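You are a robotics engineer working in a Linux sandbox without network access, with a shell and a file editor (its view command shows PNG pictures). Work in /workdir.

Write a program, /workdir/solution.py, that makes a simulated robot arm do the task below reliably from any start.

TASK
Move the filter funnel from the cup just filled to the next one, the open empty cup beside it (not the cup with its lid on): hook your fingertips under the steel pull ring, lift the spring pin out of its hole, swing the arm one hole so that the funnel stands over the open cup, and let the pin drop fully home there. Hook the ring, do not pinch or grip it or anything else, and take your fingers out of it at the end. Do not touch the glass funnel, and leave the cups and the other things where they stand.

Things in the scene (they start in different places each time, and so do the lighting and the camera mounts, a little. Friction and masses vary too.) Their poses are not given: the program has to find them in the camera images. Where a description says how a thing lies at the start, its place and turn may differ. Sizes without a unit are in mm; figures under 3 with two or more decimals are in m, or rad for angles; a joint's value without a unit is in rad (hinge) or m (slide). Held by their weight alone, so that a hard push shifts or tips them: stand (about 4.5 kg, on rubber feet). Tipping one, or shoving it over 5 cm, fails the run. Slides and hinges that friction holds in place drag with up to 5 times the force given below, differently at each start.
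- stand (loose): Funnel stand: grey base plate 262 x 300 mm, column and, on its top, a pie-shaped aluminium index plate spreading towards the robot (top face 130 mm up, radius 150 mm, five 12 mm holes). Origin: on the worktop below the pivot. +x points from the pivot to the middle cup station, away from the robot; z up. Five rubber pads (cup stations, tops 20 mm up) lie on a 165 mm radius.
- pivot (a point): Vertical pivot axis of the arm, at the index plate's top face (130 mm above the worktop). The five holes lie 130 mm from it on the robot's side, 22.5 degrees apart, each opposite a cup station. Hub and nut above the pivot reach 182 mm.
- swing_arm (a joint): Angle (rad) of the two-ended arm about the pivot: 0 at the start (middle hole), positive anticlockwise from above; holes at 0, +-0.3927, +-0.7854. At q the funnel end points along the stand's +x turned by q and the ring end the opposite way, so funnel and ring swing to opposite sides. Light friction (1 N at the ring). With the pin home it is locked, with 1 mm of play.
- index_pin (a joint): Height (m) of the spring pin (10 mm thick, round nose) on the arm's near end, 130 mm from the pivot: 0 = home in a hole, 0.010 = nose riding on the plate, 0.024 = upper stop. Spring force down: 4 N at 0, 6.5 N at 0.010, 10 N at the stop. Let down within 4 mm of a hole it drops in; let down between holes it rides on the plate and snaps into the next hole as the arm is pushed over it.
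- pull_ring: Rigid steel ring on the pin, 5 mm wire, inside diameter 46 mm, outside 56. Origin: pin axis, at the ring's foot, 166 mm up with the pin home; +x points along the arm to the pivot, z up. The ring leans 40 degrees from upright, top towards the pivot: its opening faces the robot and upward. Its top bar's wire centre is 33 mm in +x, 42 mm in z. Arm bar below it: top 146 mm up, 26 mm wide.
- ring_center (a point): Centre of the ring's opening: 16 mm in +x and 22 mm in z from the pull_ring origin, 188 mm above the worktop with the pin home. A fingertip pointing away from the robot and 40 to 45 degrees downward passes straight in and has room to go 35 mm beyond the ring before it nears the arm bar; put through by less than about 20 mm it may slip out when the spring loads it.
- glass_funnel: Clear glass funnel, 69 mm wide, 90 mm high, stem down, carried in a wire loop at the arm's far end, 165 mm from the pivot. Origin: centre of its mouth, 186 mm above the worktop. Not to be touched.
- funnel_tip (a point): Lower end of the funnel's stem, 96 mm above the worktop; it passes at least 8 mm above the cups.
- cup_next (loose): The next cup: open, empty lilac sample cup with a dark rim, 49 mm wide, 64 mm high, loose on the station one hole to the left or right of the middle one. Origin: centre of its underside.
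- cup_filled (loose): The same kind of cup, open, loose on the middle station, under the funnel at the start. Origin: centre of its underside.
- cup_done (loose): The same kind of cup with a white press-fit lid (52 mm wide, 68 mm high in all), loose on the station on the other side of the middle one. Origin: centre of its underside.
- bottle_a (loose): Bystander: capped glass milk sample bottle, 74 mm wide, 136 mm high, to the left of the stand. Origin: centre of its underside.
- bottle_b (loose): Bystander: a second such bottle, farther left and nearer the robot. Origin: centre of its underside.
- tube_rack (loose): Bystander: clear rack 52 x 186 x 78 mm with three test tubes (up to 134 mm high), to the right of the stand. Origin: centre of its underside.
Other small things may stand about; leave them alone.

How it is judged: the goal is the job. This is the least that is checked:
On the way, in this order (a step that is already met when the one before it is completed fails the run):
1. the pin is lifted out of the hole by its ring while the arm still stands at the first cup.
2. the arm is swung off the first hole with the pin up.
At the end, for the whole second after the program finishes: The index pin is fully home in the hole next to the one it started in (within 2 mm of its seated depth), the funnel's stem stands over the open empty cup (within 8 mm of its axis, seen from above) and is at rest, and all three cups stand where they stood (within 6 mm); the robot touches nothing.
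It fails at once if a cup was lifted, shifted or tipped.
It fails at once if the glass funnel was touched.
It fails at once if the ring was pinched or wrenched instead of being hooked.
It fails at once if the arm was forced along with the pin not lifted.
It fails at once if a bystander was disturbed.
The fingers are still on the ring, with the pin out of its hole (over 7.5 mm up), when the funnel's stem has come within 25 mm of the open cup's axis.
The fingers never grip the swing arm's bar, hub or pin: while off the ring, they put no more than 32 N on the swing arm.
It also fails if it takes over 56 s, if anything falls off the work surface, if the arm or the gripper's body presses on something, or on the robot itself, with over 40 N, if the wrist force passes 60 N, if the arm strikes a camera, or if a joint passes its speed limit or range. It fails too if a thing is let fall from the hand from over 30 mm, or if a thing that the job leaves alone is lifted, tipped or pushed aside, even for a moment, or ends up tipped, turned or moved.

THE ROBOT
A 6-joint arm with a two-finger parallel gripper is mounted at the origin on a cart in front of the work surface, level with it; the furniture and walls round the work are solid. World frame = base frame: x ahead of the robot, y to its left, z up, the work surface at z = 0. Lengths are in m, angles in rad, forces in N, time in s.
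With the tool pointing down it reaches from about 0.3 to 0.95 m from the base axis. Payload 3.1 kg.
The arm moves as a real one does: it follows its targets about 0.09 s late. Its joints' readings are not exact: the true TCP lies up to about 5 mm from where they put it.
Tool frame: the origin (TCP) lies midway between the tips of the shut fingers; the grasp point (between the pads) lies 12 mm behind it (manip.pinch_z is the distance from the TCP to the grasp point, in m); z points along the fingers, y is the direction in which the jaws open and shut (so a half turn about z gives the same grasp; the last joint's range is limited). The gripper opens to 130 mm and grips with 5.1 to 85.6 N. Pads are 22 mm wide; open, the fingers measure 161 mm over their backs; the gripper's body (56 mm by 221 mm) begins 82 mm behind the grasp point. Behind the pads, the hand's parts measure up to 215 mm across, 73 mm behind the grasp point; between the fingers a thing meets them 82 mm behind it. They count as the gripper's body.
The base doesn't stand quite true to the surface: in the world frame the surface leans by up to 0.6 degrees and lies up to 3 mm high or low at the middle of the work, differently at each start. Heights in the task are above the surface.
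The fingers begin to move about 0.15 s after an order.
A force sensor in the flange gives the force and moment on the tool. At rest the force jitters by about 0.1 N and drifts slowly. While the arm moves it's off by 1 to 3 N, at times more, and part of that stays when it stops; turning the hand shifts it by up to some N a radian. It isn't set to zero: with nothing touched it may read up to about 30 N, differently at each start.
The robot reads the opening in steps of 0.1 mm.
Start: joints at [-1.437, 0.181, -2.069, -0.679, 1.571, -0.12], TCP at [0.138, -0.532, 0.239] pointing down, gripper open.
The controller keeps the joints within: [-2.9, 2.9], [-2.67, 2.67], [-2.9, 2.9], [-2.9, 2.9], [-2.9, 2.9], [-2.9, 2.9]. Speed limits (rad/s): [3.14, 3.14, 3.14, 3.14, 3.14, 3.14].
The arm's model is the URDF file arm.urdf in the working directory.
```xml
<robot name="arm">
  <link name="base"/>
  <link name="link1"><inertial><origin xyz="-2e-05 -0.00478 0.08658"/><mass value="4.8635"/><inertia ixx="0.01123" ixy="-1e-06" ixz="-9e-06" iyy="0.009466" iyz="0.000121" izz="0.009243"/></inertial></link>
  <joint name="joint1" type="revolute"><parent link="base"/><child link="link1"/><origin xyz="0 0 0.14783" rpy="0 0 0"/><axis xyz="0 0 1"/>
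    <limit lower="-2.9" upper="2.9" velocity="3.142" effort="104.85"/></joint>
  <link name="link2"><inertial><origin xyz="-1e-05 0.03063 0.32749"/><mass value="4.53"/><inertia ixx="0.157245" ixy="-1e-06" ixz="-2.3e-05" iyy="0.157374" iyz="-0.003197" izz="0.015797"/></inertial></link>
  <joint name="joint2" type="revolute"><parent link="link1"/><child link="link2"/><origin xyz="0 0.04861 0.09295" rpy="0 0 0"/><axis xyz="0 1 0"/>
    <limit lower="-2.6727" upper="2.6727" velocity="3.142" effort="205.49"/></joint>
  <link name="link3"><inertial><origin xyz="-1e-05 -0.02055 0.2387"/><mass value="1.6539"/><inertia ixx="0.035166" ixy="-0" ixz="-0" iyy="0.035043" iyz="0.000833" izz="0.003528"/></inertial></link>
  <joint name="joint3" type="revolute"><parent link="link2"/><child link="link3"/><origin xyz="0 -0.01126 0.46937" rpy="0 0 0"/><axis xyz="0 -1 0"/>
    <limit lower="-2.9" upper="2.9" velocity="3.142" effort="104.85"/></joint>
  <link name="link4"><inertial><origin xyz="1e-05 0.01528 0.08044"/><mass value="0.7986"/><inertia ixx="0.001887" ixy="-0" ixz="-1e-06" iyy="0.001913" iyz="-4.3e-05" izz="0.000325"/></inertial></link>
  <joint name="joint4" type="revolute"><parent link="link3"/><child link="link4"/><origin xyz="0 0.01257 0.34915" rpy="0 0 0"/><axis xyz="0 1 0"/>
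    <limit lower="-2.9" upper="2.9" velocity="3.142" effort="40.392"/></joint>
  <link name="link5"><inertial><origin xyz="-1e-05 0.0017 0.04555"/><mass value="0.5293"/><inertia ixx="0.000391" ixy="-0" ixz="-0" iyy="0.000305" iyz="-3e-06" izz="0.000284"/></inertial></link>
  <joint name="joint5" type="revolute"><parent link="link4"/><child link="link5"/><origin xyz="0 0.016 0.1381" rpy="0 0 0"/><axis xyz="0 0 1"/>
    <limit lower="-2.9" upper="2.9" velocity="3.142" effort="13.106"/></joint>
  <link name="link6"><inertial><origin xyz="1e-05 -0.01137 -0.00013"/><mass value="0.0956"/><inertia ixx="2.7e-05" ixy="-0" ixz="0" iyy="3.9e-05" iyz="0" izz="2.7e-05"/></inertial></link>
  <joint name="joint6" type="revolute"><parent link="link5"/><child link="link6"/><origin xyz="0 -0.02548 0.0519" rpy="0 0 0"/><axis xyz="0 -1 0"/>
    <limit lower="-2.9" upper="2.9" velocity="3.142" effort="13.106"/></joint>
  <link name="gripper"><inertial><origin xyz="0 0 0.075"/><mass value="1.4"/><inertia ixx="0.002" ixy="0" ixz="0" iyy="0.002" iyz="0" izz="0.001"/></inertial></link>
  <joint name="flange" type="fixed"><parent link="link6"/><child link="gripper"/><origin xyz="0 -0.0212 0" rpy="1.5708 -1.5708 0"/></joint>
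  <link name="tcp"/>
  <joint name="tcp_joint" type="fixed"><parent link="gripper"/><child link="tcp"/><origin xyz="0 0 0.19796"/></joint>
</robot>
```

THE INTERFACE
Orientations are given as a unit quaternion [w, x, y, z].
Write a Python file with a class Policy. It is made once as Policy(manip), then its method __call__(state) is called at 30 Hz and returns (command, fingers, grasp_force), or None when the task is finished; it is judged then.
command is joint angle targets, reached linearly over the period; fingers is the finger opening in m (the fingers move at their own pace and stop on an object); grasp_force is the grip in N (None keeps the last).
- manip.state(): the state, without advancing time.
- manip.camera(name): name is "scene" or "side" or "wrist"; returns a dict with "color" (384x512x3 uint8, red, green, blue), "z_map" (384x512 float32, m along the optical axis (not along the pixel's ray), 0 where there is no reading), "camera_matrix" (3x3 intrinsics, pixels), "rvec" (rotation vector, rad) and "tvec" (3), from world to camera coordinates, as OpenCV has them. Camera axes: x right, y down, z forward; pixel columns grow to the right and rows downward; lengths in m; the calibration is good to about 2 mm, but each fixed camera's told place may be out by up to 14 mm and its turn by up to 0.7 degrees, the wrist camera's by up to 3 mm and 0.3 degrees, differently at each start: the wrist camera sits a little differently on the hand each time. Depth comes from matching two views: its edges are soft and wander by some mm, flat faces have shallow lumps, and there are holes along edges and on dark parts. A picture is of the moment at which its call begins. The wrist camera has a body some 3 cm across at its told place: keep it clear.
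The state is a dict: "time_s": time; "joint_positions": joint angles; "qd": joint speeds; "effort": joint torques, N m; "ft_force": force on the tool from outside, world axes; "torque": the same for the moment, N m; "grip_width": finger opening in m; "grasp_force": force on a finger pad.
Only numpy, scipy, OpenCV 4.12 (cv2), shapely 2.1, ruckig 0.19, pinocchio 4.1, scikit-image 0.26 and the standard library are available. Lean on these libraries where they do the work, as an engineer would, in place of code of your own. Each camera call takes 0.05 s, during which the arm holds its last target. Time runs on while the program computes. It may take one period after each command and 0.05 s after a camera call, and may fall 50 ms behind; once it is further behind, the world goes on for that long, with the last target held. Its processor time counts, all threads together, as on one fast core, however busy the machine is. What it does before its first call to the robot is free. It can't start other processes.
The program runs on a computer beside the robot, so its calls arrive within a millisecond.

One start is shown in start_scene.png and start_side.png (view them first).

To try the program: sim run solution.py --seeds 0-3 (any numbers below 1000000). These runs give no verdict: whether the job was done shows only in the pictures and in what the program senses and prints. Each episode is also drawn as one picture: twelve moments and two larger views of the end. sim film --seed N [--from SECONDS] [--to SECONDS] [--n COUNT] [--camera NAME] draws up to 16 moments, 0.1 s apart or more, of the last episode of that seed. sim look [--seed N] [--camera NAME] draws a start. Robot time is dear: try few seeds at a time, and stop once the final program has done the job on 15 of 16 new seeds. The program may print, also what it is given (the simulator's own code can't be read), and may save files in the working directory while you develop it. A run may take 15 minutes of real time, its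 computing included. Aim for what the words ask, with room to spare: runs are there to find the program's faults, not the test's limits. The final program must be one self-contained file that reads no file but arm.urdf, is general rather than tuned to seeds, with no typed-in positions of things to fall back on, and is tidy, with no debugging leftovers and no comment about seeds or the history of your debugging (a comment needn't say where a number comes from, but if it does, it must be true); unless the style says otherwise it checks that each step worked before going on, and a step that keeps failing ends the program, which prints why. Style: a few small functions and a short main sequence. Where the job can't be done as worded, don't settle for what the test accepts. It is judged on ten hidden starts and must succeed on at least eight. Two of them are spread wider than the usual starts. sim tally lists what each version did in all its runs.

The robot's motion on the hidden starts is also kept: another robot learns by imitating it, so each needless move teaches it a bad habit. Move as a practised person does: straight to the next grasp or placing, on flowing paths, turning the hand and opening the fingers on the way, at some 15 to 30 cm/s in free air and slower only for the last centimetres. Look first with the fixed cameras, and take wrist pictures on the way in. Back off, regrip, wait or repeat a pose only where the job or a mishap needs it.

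View /workdir/start_scene.png

View /workdir/start_side.png

```bash
cd /workdir; ls -la; cat arm.urdf | head -50; sim --help; nproc
```

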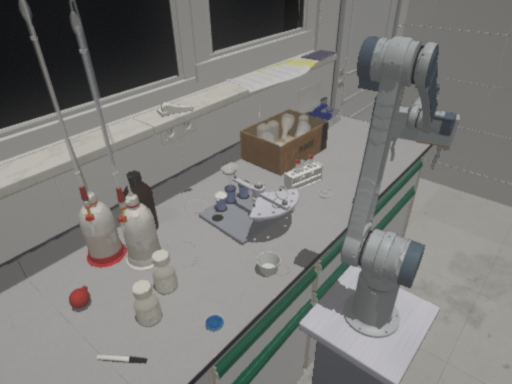

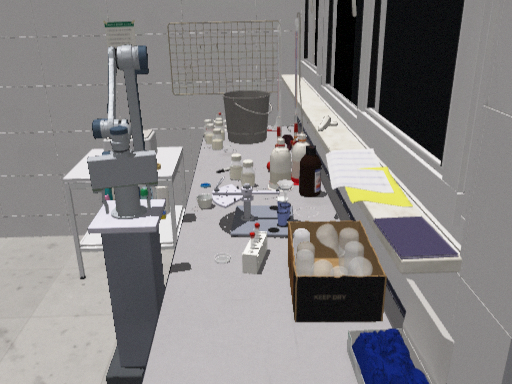

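```text
total 556
drwxr-xr-x  3 agent agent   4096 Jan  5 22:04 .
drwxr-xr-x 23 root  root    4096 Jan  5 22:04 ..
-rw-r--r--  1 agent agent   3044 Jan  1  1970 arm.urdf
drwxr-xr-x  2 agent agent   4096 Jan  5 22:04 pics
-rw-r--r--  1 agent agent 232394 Jan  1  1970 start_scene.png
-rw-r--r--  1 agent agent 317938 Jan  1  1970 start_side.png
<robot name="arm">
  <link name="base"/>
  <link name="link1"><inertial><origin xyz="-2e-05 -0.00478 0.08658"/><mass value="4.8635"/><inertia ixx="0.01123" ixy="-1e-06" ixz="-9e-06" iyy="0.009466" iyz="0.000121" izz="0.009243"/></inertial></link>
  <joint name="joint1" type="revolute"><parent link="base"/><child link="link1"/><origin xyz="0 0 0.14783" rpy="0 0 0"/><axis xyz="0 0 1"/>
    <limit lower="-2.9" upper="2.9" velocity="3.142" effort="104.85"/></joint>
  <link name="link2"><inertial><origin xyz="-1e-05 0.03063 0.32749"/><mass value="4.53"/><inertia ixx="0.157245" ixy="-1e-06" ixz="-2.3e-05" iyy="0.157374" iyz="-0.003197" izz="0.015797"/></inertial></link>
  <joint name="joint2" type="revolute"><parent link="link1"/><child link="link2"/><origin xyz="0 0.04861 0.09295" rpy="0 0 0"/><axis xyz="0 1 0"/>
    <limit lower="-2.6727" upper="2.6727" velocity="3.142" effort="205.49"/></joint>
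  <link name="link3"><inertial><origin xyz="-1e-05 -0.02055 0.2387"/><mass value="1.6539"/><inertia ixx="0.035166" ixy="-0" ixz="-0" iyy="0.035043" iyz="0.000833" izz="0.003528"/></inertial></link>
  <joint name="joint3" type="revolute"><parent link="link2"/><child link="link3"/><origin xyz="0 -0.01126 0.46937" rpy="0 0 0"/><axis xyz="0 -1 0"/>
    <limit lower="-2.9" upper="2.9" velocity="3.142" effort="104.85"/></joint>
  <link name="link4"><inertial><origin xyz="1e-05 0.01528 0.08044"/><mass value="0.7986"/><inertia ixx="0.001887" ixy="-0" ixz="-1e-06" iyy="0.001913" iyz="-4.3e-05" izz="0.000325"/></inertial></link>
  <joint name="joint4" type="revolute"><parent link="link3"/><child link="link4"/><origin xyz="0 0.01257 0.34915" rpy="0 0 0"/><axis xyz="0 1 0"/>
    <limit lower="-2.9" upper="2.9" velocity="3.142" effort="40.392"/></joint>
  <link name="link5"><inertial><origin xyz="-1e-05 0.0017 0.04555"/><mass value="0.5293"/><inertia ixx="0.000391" ixy="-0" ixz="-0" iyy="0.000305" iyz="-3e-06" izz="0.000284"/></inertial></link>
  <joint name="joint5" type="revolute"><parent link="link4"/><child link="link5"/><origin xyz="0 0.016 0.1381" rpy="0 0 0"/><axis xyz="0 0 1"/>
    <limit lower="-2.9" upper="2.9" velocity="3.142" effort="13.106"/></joint>
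  <link name="link6"><inertial><origin xyz="1e-05 -0.01137 -0.00013"/><mass value="0.0956"/><inertia ixx="2.7e-05" ixy="-0" ixz="0" iyy="3.9e-05" iyz="0" izz="2.7e-05"/></inertial></link>
  <joint name="joint6" type="revolute"><parent link="link5"/><child link="link6"/><origin xyz="0 -0.02548 0.0519" rpy="0 0 0"/><axis xyz="0 -1 0"/>
    <limit lower="-2.9" upper="2.9" velocity="3.142" effort="13.106"/></joint>
  <link name="gripper"><inertial><origin xyz="0 0 0.075"/><mass value="1.4"/><inertia ixx="0.002" ixy="0" ixz="0" iyy="0.002" iyz="0" izz="0.001"/></inertial></link>
  <joint name="flange" type="fixed"><parent link="link6"/><child link="gripper"/><origin xyz="0 -0.0212 0" rpy="1.5708 -1.5708 0"/></joint>
  <link name="tcp"/>
  <joint name="tcp_joint" type="fixed"><parent link="gripper"/><child link="tcp"/><origin xyz="0 0 0.19796"/></joint>
</robot>usage: sim [-h] {run,look,film,tally} ...

positional arguments:
  {run,look,film,tally}

options:
  -h, --help            show this help message and exit
4
```

```bash
cd /workdir; sim run --help; sim look --help; sim film --help; mkdir -p data; cat > probe.py <<'E'
import numpy as np, pickle, glob
class Policy:
    def __init__(s, m):
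        s.m=m
        print([a for a in dir(m) if not a.startswith('_')], m.pinch_z)
    def __call__(s, st):
        d={n:s.m.camera(n) for n in ('scene','side','wrist')}
        d['st']=st
        tag='%.5f'%abs(d['scene']['tvec'].ravel()[0])
        print(tag, st)
        pickle.dump(d,open(f'data/p_{tag}.pkl','wb'))
        return None
E
sim run probe.py --seeds 0-7
```

```text
usage: sim run [-h] [--seeds SEEDS] [--film] program

positional arguments:
  program

options:
  -h, --help     show this help message and exit
  --seeds SEEDS
  --film
usage: sim look [-h] [--seed SEED] [--camera CAMERA]

options:
  -h, --help       show this help message and exit
  --seed SEED
  --camera CAMERA
usage: sim film [-h] [--seed SEED] [--from START] [--to STOP] [--n N]
                [--camera CAMERA]

options:
  -h, --help       show this help message and exit
  --seed SEED
  --from START
  --to STOP
  --n N
  --camera CAMERA
seed 0: ran (1.45 s)
  peaks (forces smoothed over 0.04 s; joint_speed as a share of its limit): {'wrist_N': 0.02, 'joint_speed': 0.0}
  printed:
    ['Unreachable', 'camera', 'pinch_z', 'state'] 0.0115
    0.33480 {'time_s': 0.0, 'joint_positions': array([-1.43644418,  0.1848171 , -2.06938545, -0.67682567,  1.57077083,
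           -0.12008606]), 'qd': array([ 1.93936174e-03, -1.06677901e-03, -3.67343828e-03, -1.92565607e-03,
           -2.75583389e-03, -5.80291957e-05]), 'effort': array([-2.37961536e-02, -2.18567644e+01,  1.84969029e+01, -4.44267279e+00,
            2.64553319e-01,  6.41834222e-03]), 'ft_force': array([  7.05041697,  13.43638361, -22.49863662]), 'torque': array([ 0.45394753, -0.02517847,  0.12867563]), 'grasp_force': 0.0, 'grip_width': 0.130382}
seed 1: ran (1.45 s)
  peaks (forces smoothed over 0.04 s; joint_speed as a share of its limit): {'wrist_N': 0.02, 'joint_speed': 0.0}
  printed:
    ['Unreachable', 'camera', 'pinch_z', 'state'] 0.0115
    0.38098 {'time_s': 0.0, 'joint_positions': array([-1.43859187,  0.18483829, -2.06938895, -0.67674855,  1.56819332,
           -0.12009379]), 'qd': array([-0.00056143,  0.00069286, -0.00284842,  0.00032136,  0.00424896,
            0.00318799]), 'effort': array([ 1.96043591e-01, -2.20319435e+01,  1.84479182e+01, -4.42779192e+00,
            6.27068598e-02,  1.49604381e-02]), 'ft_force': array([  1.9692616 , -12.89094622,  -5.8037807 ]), 'torque': array([ 0.04182392, -0.00450932,  0.04516808]), 'grasp_force': 0.0, 'grip_width': 0.130382}
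seed 2: ran (1.45 s)
  peaks (forces smoothed over 0.04 s; joint_speed as a share of its limit): {'wrist_N': 0.32, 'joint_speed': 0.0}
  printed:
    ['Unreachable', 'camera', 'pinch_z', 'state'] 0.0115
    0.34011 {'time_s': 0.0, 'joint_positions': array([-1.43561515,  0.184848  , -2.07347761, -0.67691641,  1.57221816,
           -0.120075  ]), 'qd': array([-0.00138728,  0.00070388, -0.00014677,  0.00377019,  0.00209996,
           -0.00276263]), 'effort': array([-7.46964677e-02, -2.18665708e+01,  1.46457614e+01, -4.37447677e+00,
           -1.69886524e-03, -1.15905437e-02]), 'ft_force': array([ -0.52816528,  -4.84512233, -19.32945101]), 'torque': array([ 0.08879572, -0.29455895,  0.07341747]), 'grasp_force': 0.0, 'grip_width': 0.130382}
seed 3: ran (1.45 s)
  peaks (forces smoothed over 0.04 s; joint_speed as a share of its limit): {'wrist_N': 0.02, 'joint_speed': 0.0}
  printed:
    ['Unreachable', 'camera', 'pinch_z', 'state'] 0.0115
    0.35134 {'time_s': 0.0, 'joint_positions': array([-1.43713634,  0.18484633, -2.06938999, -0.67674946,  1.57338544,
           -0.12006896]), 'qd': array([-0.00195505,  0.00193578,  0.00079157,  0.00204095, -0.00084812,
           -0.00205683]), 'effort': array([-2.09082008e+00, -2.20732849e+01,  1.84478160e+01, -4.41192232e+00,
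           -3.10722007e-02, -2.30686628e-03]), 'ft_force': array([6.36687156, 0.04099173, 0.72465485]), 'torque': array([-0.01620995, -0.08059309,  0.05986406]), 'grasp_force': 0.0, 'grip_width': 0.130382}
seed 4: ran (1.45 s)
  peaks (forces smoothed over 0.04 s; joint_speed as a share of its limit): {'wrist_N': 0.3, 'joint_speed': 0.0}
  printed:
    ['Unreachable', 'camera', 'pinch_z', 'state'] 0.0115
    0.35633 {'time_s': 0.0, 'joint_positions': array([-1.43858561,  0.18484776, -2.07347666, -0.67682984,  1.5682785 ,
           -0.12009664]), 'qd': array([-0.00053278,  0.00333881, -0.00397012,  0.00054704, -0.00173786,
            0.0008997 ]), 'effort': array([ 7.67927662e-02, -2.20322711e+01,  1.45764491e+01, -4.35557718e+00,
            9.46970202e-02, -8.82398223e-03]), 'ft_force': array([-15.92123   ,  -1.3921974 ,  -4.78111249]), 'torque': array([-0.07754972,  0.43537116,  0.15371443]), 'grasp_force': 0.0, 'grip_width': 0.130382}
seed 5: ran (1.45 s)
  peaks (forces smoothed over 0.04 s; joint_speed as a share of its limit): {'wrist_N': 0.35, 'joint_speed': 0.0}
  printed:
    ['Unreachable', 'camera', 'pinch_z', 'state'] 0.0115
    0.38038 {'time_s': 0.0, 'joint_positions': array([-1.43561826,  0.18484483, -2.07348438, -0.67691731,  1.57083992,
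           -0.12008273]), 'qd': array([ 0.0007663 ,  0.0067461 , -0.0046227 , -0.00093584,  0.00279106,
           -0.00033119]), 'effort': array([-4.94719853e-02, -2.18627819e+01,  1.46436506e+01, -4.36307474e+00,
            2.38553365e-01,  7.45408637e-03]), 'ft_force': array([  3.02704459, -15.78654021,  -3.10397717]), 'torque': array([-1.07801063, -0.10923875, -0.51031219]), 'grasp_force': 0.0, 'grip_width': 0.130382}
seed 6: ran (1.45 s)
  peaks (forces smoothed over 0.04 s; joint_speed as a share of its limit): {'wrist_N': 0.31, 'joint_speed': 0.0}
  printed:
    ['Unreachable', 'camera', 'pinch_z', 'state'] 0.0115
    0.38787 {'time_s': 0.0, 'joint_positions': array([-1.43859185,  0.18484294, -2.07347949, -0.67683283,  1.57063491,
           -0.12009008]), 'qd': array([-0.00248637,  0.00578816, -0.00186149,  0.00040225, -0.00099248,
            0.00118113]), 'effort': array([ 1.42403670e-01, -2.19516066e+01,  1.46111287e+01, -4.34509682e+00,
            2.94484687e-01,  7.17749262e-03]), 'ft_force': array([-6.96648796, 17.91681556,  1.98499941]), 'torque': array([ 0.55470842,  0.25780292, -0.4778275 ]), 'grasp_force': 0.0, 'grip_width': 0.130382}
seed 7: ran (1.45 s)
  peaks (forces smoothed over 0.04 s; joint_speed as a share of its limit): {'wrist_N': 0.32, 'joint_speed': 0.0}
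  printed:
    ['Unreachable', 'camera', 'pinch_z', 'state'] 0.0115
    0.34330 {'time_s': 0.0, 'joint_positions': array([-1.43561374,  0.18484884, -2.07347889, -0.67683931,  1.57330872,
           -0.1200788 ]), 'qd': array([-0.00172019,  0.00249549, -0.00224273,  0.00243539,  0.00285544,
           -0.00235554]), 'effort': array([-1.47642410e-01, -2.18449354e+01,  1.46360529e+01, -4.33473835e+00,
           -1.71551697e-02, -2.23544983e-02]), 'ft_force': array([  3.7726461 , -12.57643061,   1.37898439]), 'torque': array([-0.28712731, -0.10667291, -0.12340792]), 'grasp_force': 0.0, 'grip_width': 0.130382}
8 run
```

```bash
cd /workdir; cat > util.py <<'E'
import numpy as np, cv2, pickle, glob, pinocchio as pin
np.set_printoptions(precision=4,suppress=True,linewidth=150)
M=pin.buildModelFromUrdf('arm.urdf');D=M.createData();F=M.getFrameId('tcp')
def fk(q):
    pin.framesForwardKinematics(M,D,np.array(q,float));return D.oMf[F].homogeneous.copy()
def campose(c):
    R=cv2.Rodrigues(np.array(c['rvec'],float))[0];T=np.eye(4);T[:3,:3]=R.T;T[:3,3]=-R.T@np.ravel(c['tvec']);return T
def cloud(c):
    z=c['z_map'];K=np.array(c['camera_matrix']);v,u=np.mgrid[:384,:512]
    P=np.stack([(u-K[0,2])/K[0,0]*z,(v-K[1,2])/K[1,1]*z,z],-1);T=campose(c)
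    return P@T[:3,:3].T+T[:3,3]
def proj(c,P):
    return cv2.projectPoints(np.array(P,float).reshape(-1,3),np.array(c['rvec'],float),np.array(c['tvec'],float),np.array(c['camera_matrix'],float),None)[0].reshape(-1,2)
tags='0.33480 0.38098 0.34011 0.35134 0.35633 0.38038 0.38787 0.34330'.split()
E
cat > v1.py <<'E'
from util import *
rows=[];tops=[]
for t in tags:
    d=pickle.load(open(f'data/p_{t}.pkl','rb'))
    if t==tags[0]:
        for n in ('scene','side','wrist'): print(n,campose(d[n]),d[n]['camera_matrix'])
        print(fk(d['st']['joint_positions']))
        cv2.imwrite('w.png',d['wrist']['color'][...,::-1])
    print((np.linalg.inv(fk(d['st']['joint_positions']))@campose(d['wrist']))[:3].ravel())
    r=[];tp=[]
    for n in ('scene','side'):
        c=d[n];u,v=proj(c,[.62,0,.08])[0].astype(int)
        r.append(cv2.resize(c['color'][v-60:v+60,u-80:u+80],None,fx=3,fy=3,interpolation=cv2.INTER_CUBIC))
        P=cloud(c)[c['z_map']>0];P=P[np.argsort(P[:,2])];P=P[P[:,2]<.25]
        im=np.zeros((400,400,3),np.uint8);col=cv2.applyColorMap(np.clip(P[:,2]/.22*255,0,255).astype(np.uint8),cv2.COLORMAP_TURBO)[:,0]
        for p,k in zip(P,col):
            if .25<p[0]<1.05 and abs(p[1])<.4: cv2.circle(im,(int(200-p[1]*500),int((1.05-p[0])*500)),1,k.tolist(),-1)
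        tp.append(im)
    rows.append(np.hstack(r));tops.append(np.hstack(tp))
cv2.imwrite('a.png',np.vstack([np.hstack(rows[i:i+2]) for i in range(0,8,2)])[...,::-1])
cv2.imwrite('b.png',np.vstack([np.hstack(tops[i:i+2]) for i in range(0,8,2)]))
E
python3 v1.py
```

View /workdir/a.png

View /workdir/b.png

View /workdir/w.png

```text
scene [[-0.7771 -0.34    0.5296 -0.2126]
 [-0.6288  0.4541 -0.6312  0.7578]
 [-0.0259 -0.8236 -0.5667  0.9113]
 [ 0.      0.      0.      1.    ]] [[384.0645   0.     252.2475]
 [  0.     384.0645 199.8699]
 [  0.       0.       1.    ]]
side [[ 0.9994 -0.0334  0.011   0.515 ]
 [-0.022  -0.351   0.9361 -2.0534]
 [-0.0274 -0.9358 -0.3515  0.8705]
 [ 0.      0.      0.      1.    ]] [[477.229    0.     247.4208]
 [  0.     477.229  189.9597]
 [  0.       0.       1.    ]]
wrist [[-0.9679 -0.2417 -0.0688  0.1499]
 [-0.2513  0.9304  0.2669 -0.6121]
 [-0.0005  0.2756 -0.9613  0.4131]
 [ 0.      0.      0.      1.    ]] [[359.4481   0.     259.46  ]
 [  0.     359.4481 191.1611]
 [  0.       0.       1.    ]]
[[ 0.2517 -0.9678 -0.0009  0.1384]
 [-0.9678 -0.2517  0.0065 -0.5316]
 [-0.0065 -0.0008 -1.      0.2358]
 [ 0.      0.      0.      1.    ]]
[-0.0004 -0.9631 -0.2693  0.0796  1.     -0.0005  0.0001  0.009  -0.0003 -0.2693  0.9631 -0.1778]
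[-0.0004 -0.9631 -0.2693  0.0796  1.     -0.0005  0.0001  0.009  -0.0003 -0.2693  0.9631 -0.1778]
[-0.0004 -0.963  -0.2693  0.0796  1.     -0.0005  0.0001  0.009  -0.0003 -0.2693  0.963  -0.1777]
[-0.0005 -0.9631 -0.2693  0.0796  1.     -0.0005  0.0001  0.009  -0.0003 -0.2693  0.9631 -0.1778]
[-0.0005 -0.963  -0.2693  0.0796  1.     -0.0005  0.0001  0.009  -0.0003 -0.2693  0.963  -0.1777]
[-0.0005 -0.963  -0.2693  0.0796  1.     -0.0005  0.0001  0.009  -0.0002 -0.2693  0.963  -0.1777]
[-0.0004 -0.963  -0.2693  0.0796  1.     -0.0005  0.0001  0.009  -0.0002 -0.2693  0.963  -0.1777]
[-0.0004 -0.963  -0.2693  0.0796  1.     -0.0005  0.0001  0.009  -0.0003 -0.2693  0.963  -0.1777]
```

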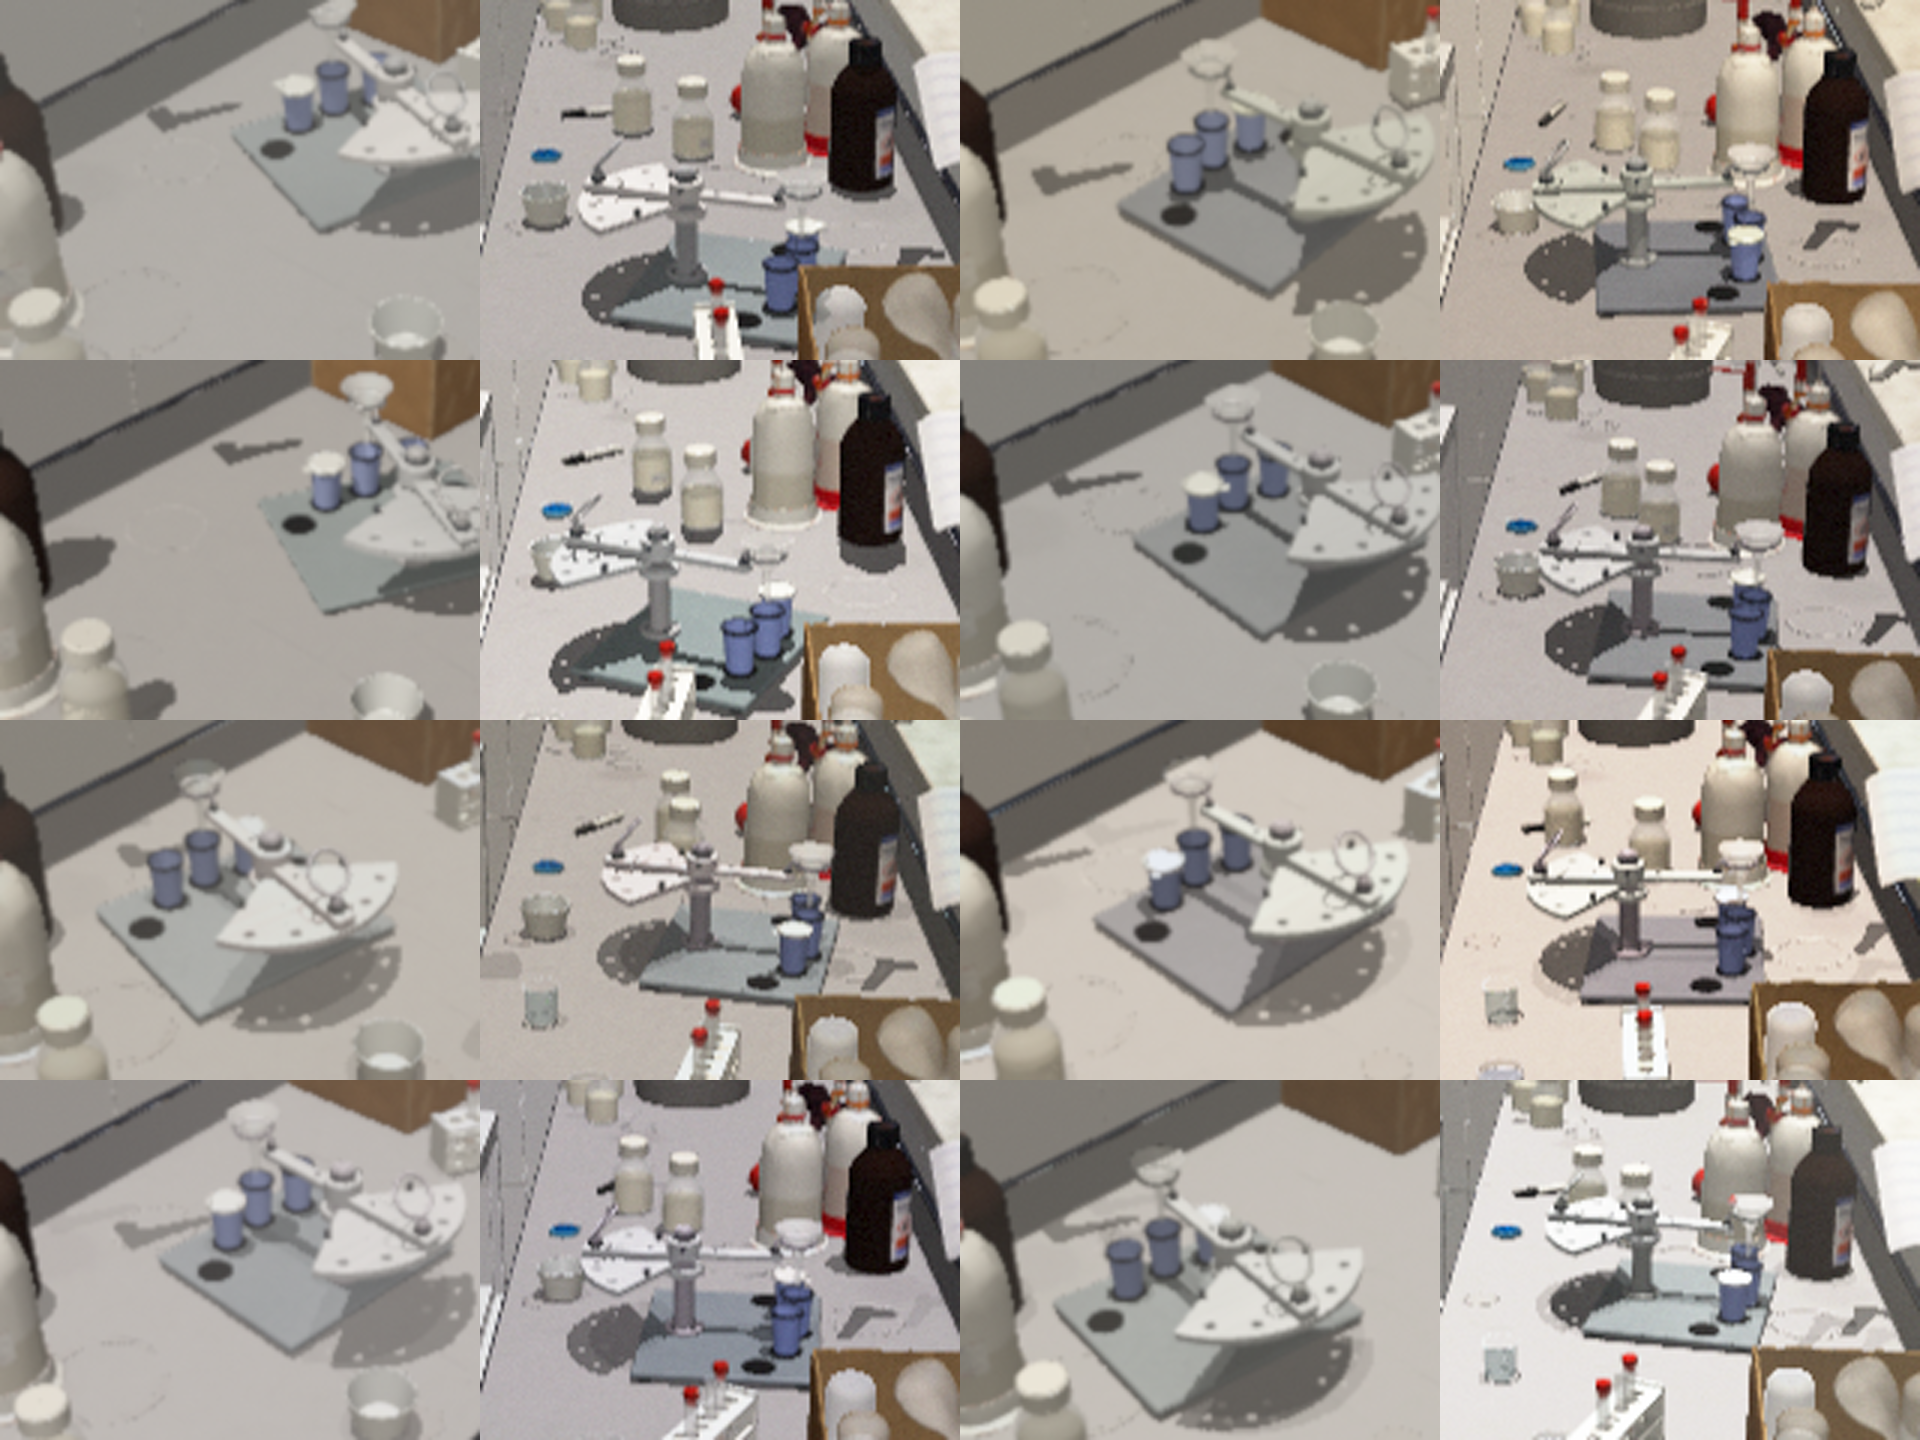

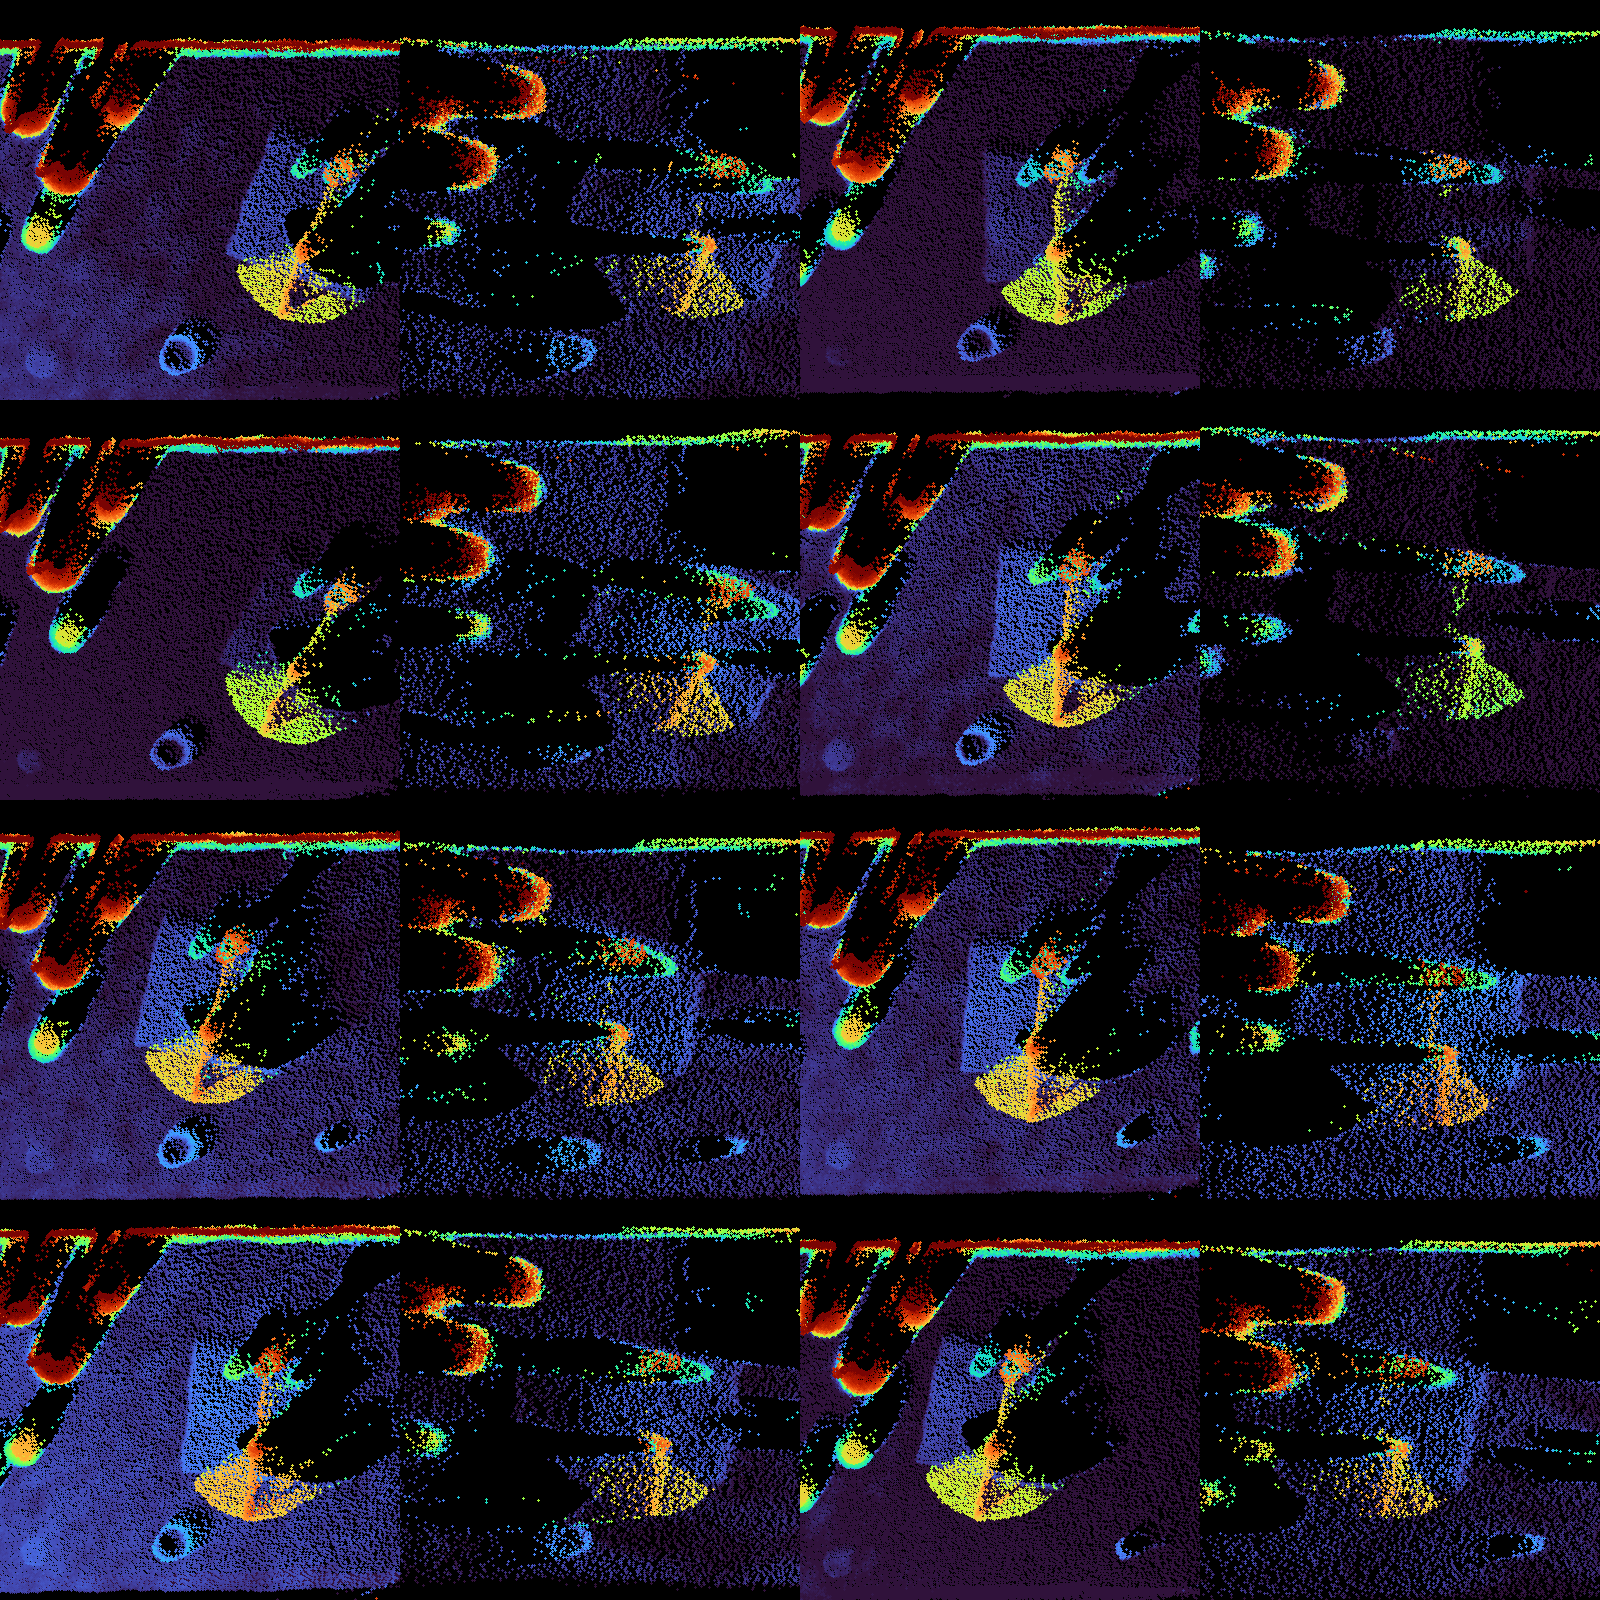

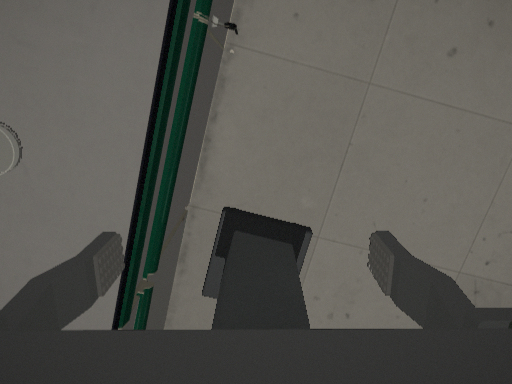

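```bash
cd /workdir; cat > k.py <<'E'
from util import *
from scipy.optimize import least_squares
def R_(yaw,p):
    z=np.array([np.cos(yaw)*np.cos(p),np.sin(yaw)*np.cos(p),-np.sin(p)]);y=np.array([-np.sin(yaw),np.cos(yaw),0]);return np.c_[np.cross(y,z),y,z]
def ik(p,R,q):
    r=least_squares(lambda q:np.r_[fk(q)[:3,3]-p,.3*pin.log3(fk(q)[:3,:3].T@R)],q,bounds=(-2.9,2.9));return r.x,r.cost
q0=np.array([-1.437, 0.181, -2.069, -0.679, 1.571, -0.12])
for p,yaw in (([.41,-.14,.17],-.5),([.49,0,.17],-.2),([.44,-.12,.17],0),([.44,-.17,.17],.4),([.38,-.08,.17],-.9),([.33,-.1,.3],-.2)):
    R=R_(yaw,.74)
    print(p,yaw,'start branch',*ik(p,R@np.diag([-1,-1,1]),[-.3,.2,-2.5,-1.8,1.57,0]),'\n    flipped',*ik(p,R,[-.3,0,-2,1.8,-1.57,0]))
q1,_=ik([.33,-.1,.3],R_(-.2,.95),[-.3,0,-2,1.8,-1.57,0])
for s in np.linspace(0,1,11):
    q=q0+s*(q1-q0);T=fk(q);p=fk(q0)[:3,3]*(1-s)+s*fk(q1)[:3,3]
    r=least_squares(lambda a:fk(np.r_[a,q[3:]])[:3,3]-p,q[:3]).x
    print(T[:3,3],T[:3,2],r,fk(np.r_[r,q[3:]])[:3,2])
E
python3 k.py
```

```text
[0.41, -0.14, 0.17] -0.5 start branch [-0.4242  0.8816 -2.8906 -2.9     1.4963  0.0597] 0.0014371358213129354 
    flipped [-0.4685  0.2311 -2.0304  1.6203 -1.5476  0.0212] 1.0839804684289012e-24
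[0.49, 0, 0.17] -0.2 start branch [-0.0817  0.9412 -2.7591 -2.9     1.4755  0.0852] 0.0002586947011765145 
    flipped [-0.0966  0.3397 -1.8708  1.6738 -1.4945  0.0698] 1.659526916564391e-19
[0.44, -0.12, 0.17] 0 start branch [-0.6605  0.9499 -2.8949 -2.9     2.0396 -0.522 ] 0.00048401295439192766 
    flipped [-0.6662  0.3365 -1.9342  1.7308 -2.0447 -0.4874] 3.431565316013402e-18
[0.44, -0.17, 0.17] 0.4 start branch [-0.9028  0.6531 -2.8076 -2.1721  2.3633 -1.1841] 3.7944855133993574e-18 
    flipped [-0.9028  0.6354 -1.6572  2.1376 -2.3633 -1.1841] 4.9130036918910306e-30
[0.38, -0.08, 0.17] -0.9 start branch [ 0.0102  1.0256 -2.9    -2.9     0.9136  0.7424] 0.0008582254474182144 
    flipped [-0.0165  0.3611 -1.9539  1.7902 -0.9633  0.6877] 6.570345308234122e-23
[0.33, -0.1, 0.3] -0.2 start branch [-0.8593 -0.4903 -2.9    -1.4505  2.0386 -0.5276] 0.0007329971314156983 
    flipped [-0.8057 -0.0761 -1.9877  2.0678 -2.0047 -0.4369] 2.919392118169078e-25
[ 0.1382 -0.5324  0.2385] [ 0.0002  0.0002 -1.    ] [-1.437  0.181 -2.069] [ 0.0002  0.0002 -1.    ]
[ 0.0842 -0.4754  0.2228] [-0.3776  0.1659 -0.911 ] [-1.2282  0.1794 -1.98  ] [-0.3796  0.0668 -0.9227]
[ 0.0352 -0.4381  0.2467] [-0.7133  0.1907 -0.6744] [-1.008   0.217  -1.9347] [-0.7288 -0.0285 -0.6842]
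[ 0.0084 -0.4312  0.2933] [-0.9278  0.0399 -0.371 ] [-0.7927  0.2529 -1.9693] [-0.8835 -0.3216 -0.3407]
[ 0.0164 -0.4496  0.34  ] [-0.9618 -0.2533 -0.1037] [-0.6043  0.2401 -2.0798] [-0.714  -0.6972 -0.0645]
[ 0.0621 -0.4747  0.367 ] [-0.8012 -0.5972  0.0383] [-0.4686  0.1495 -2.2018] [-0.3242 -0.946  -0.    ]
[ 0.136  -0.4814  0.3647] [-0.4868 -0.8735  0.0109] [-0.4052  0.0072 -2.2641] [ 0.0654 -0.993  -0.0983]
[ 0.2188 -0.4484  0.3375] [-0.1038 -0.9799 -0.1701] [-0.4144 -0.117  -2.2433] [ 0.3529 -0.8987 -0.2603]
[ 0.288  -0.3669  0.3024] [ 0.2464 -0.8665 -0.434 ] [-0.4797 -0.165  -2.1487] [ 0.5267 -0.7199 -0.4521]
[ 0.3267 -0.2439  0.2827] [ 0.4822 -0.5521 -0.6802] [-0.5788 -0.112  -2.0028] [ 0.5951 -0.4661 -0.6547]
[ 0.33 -0.1   0.3 ] [ 0.5701 -0.1156 -0.8134] [-0.6898  0.0462 -1.8428] [ 0.5701 -0.1156 -0.8134]
```

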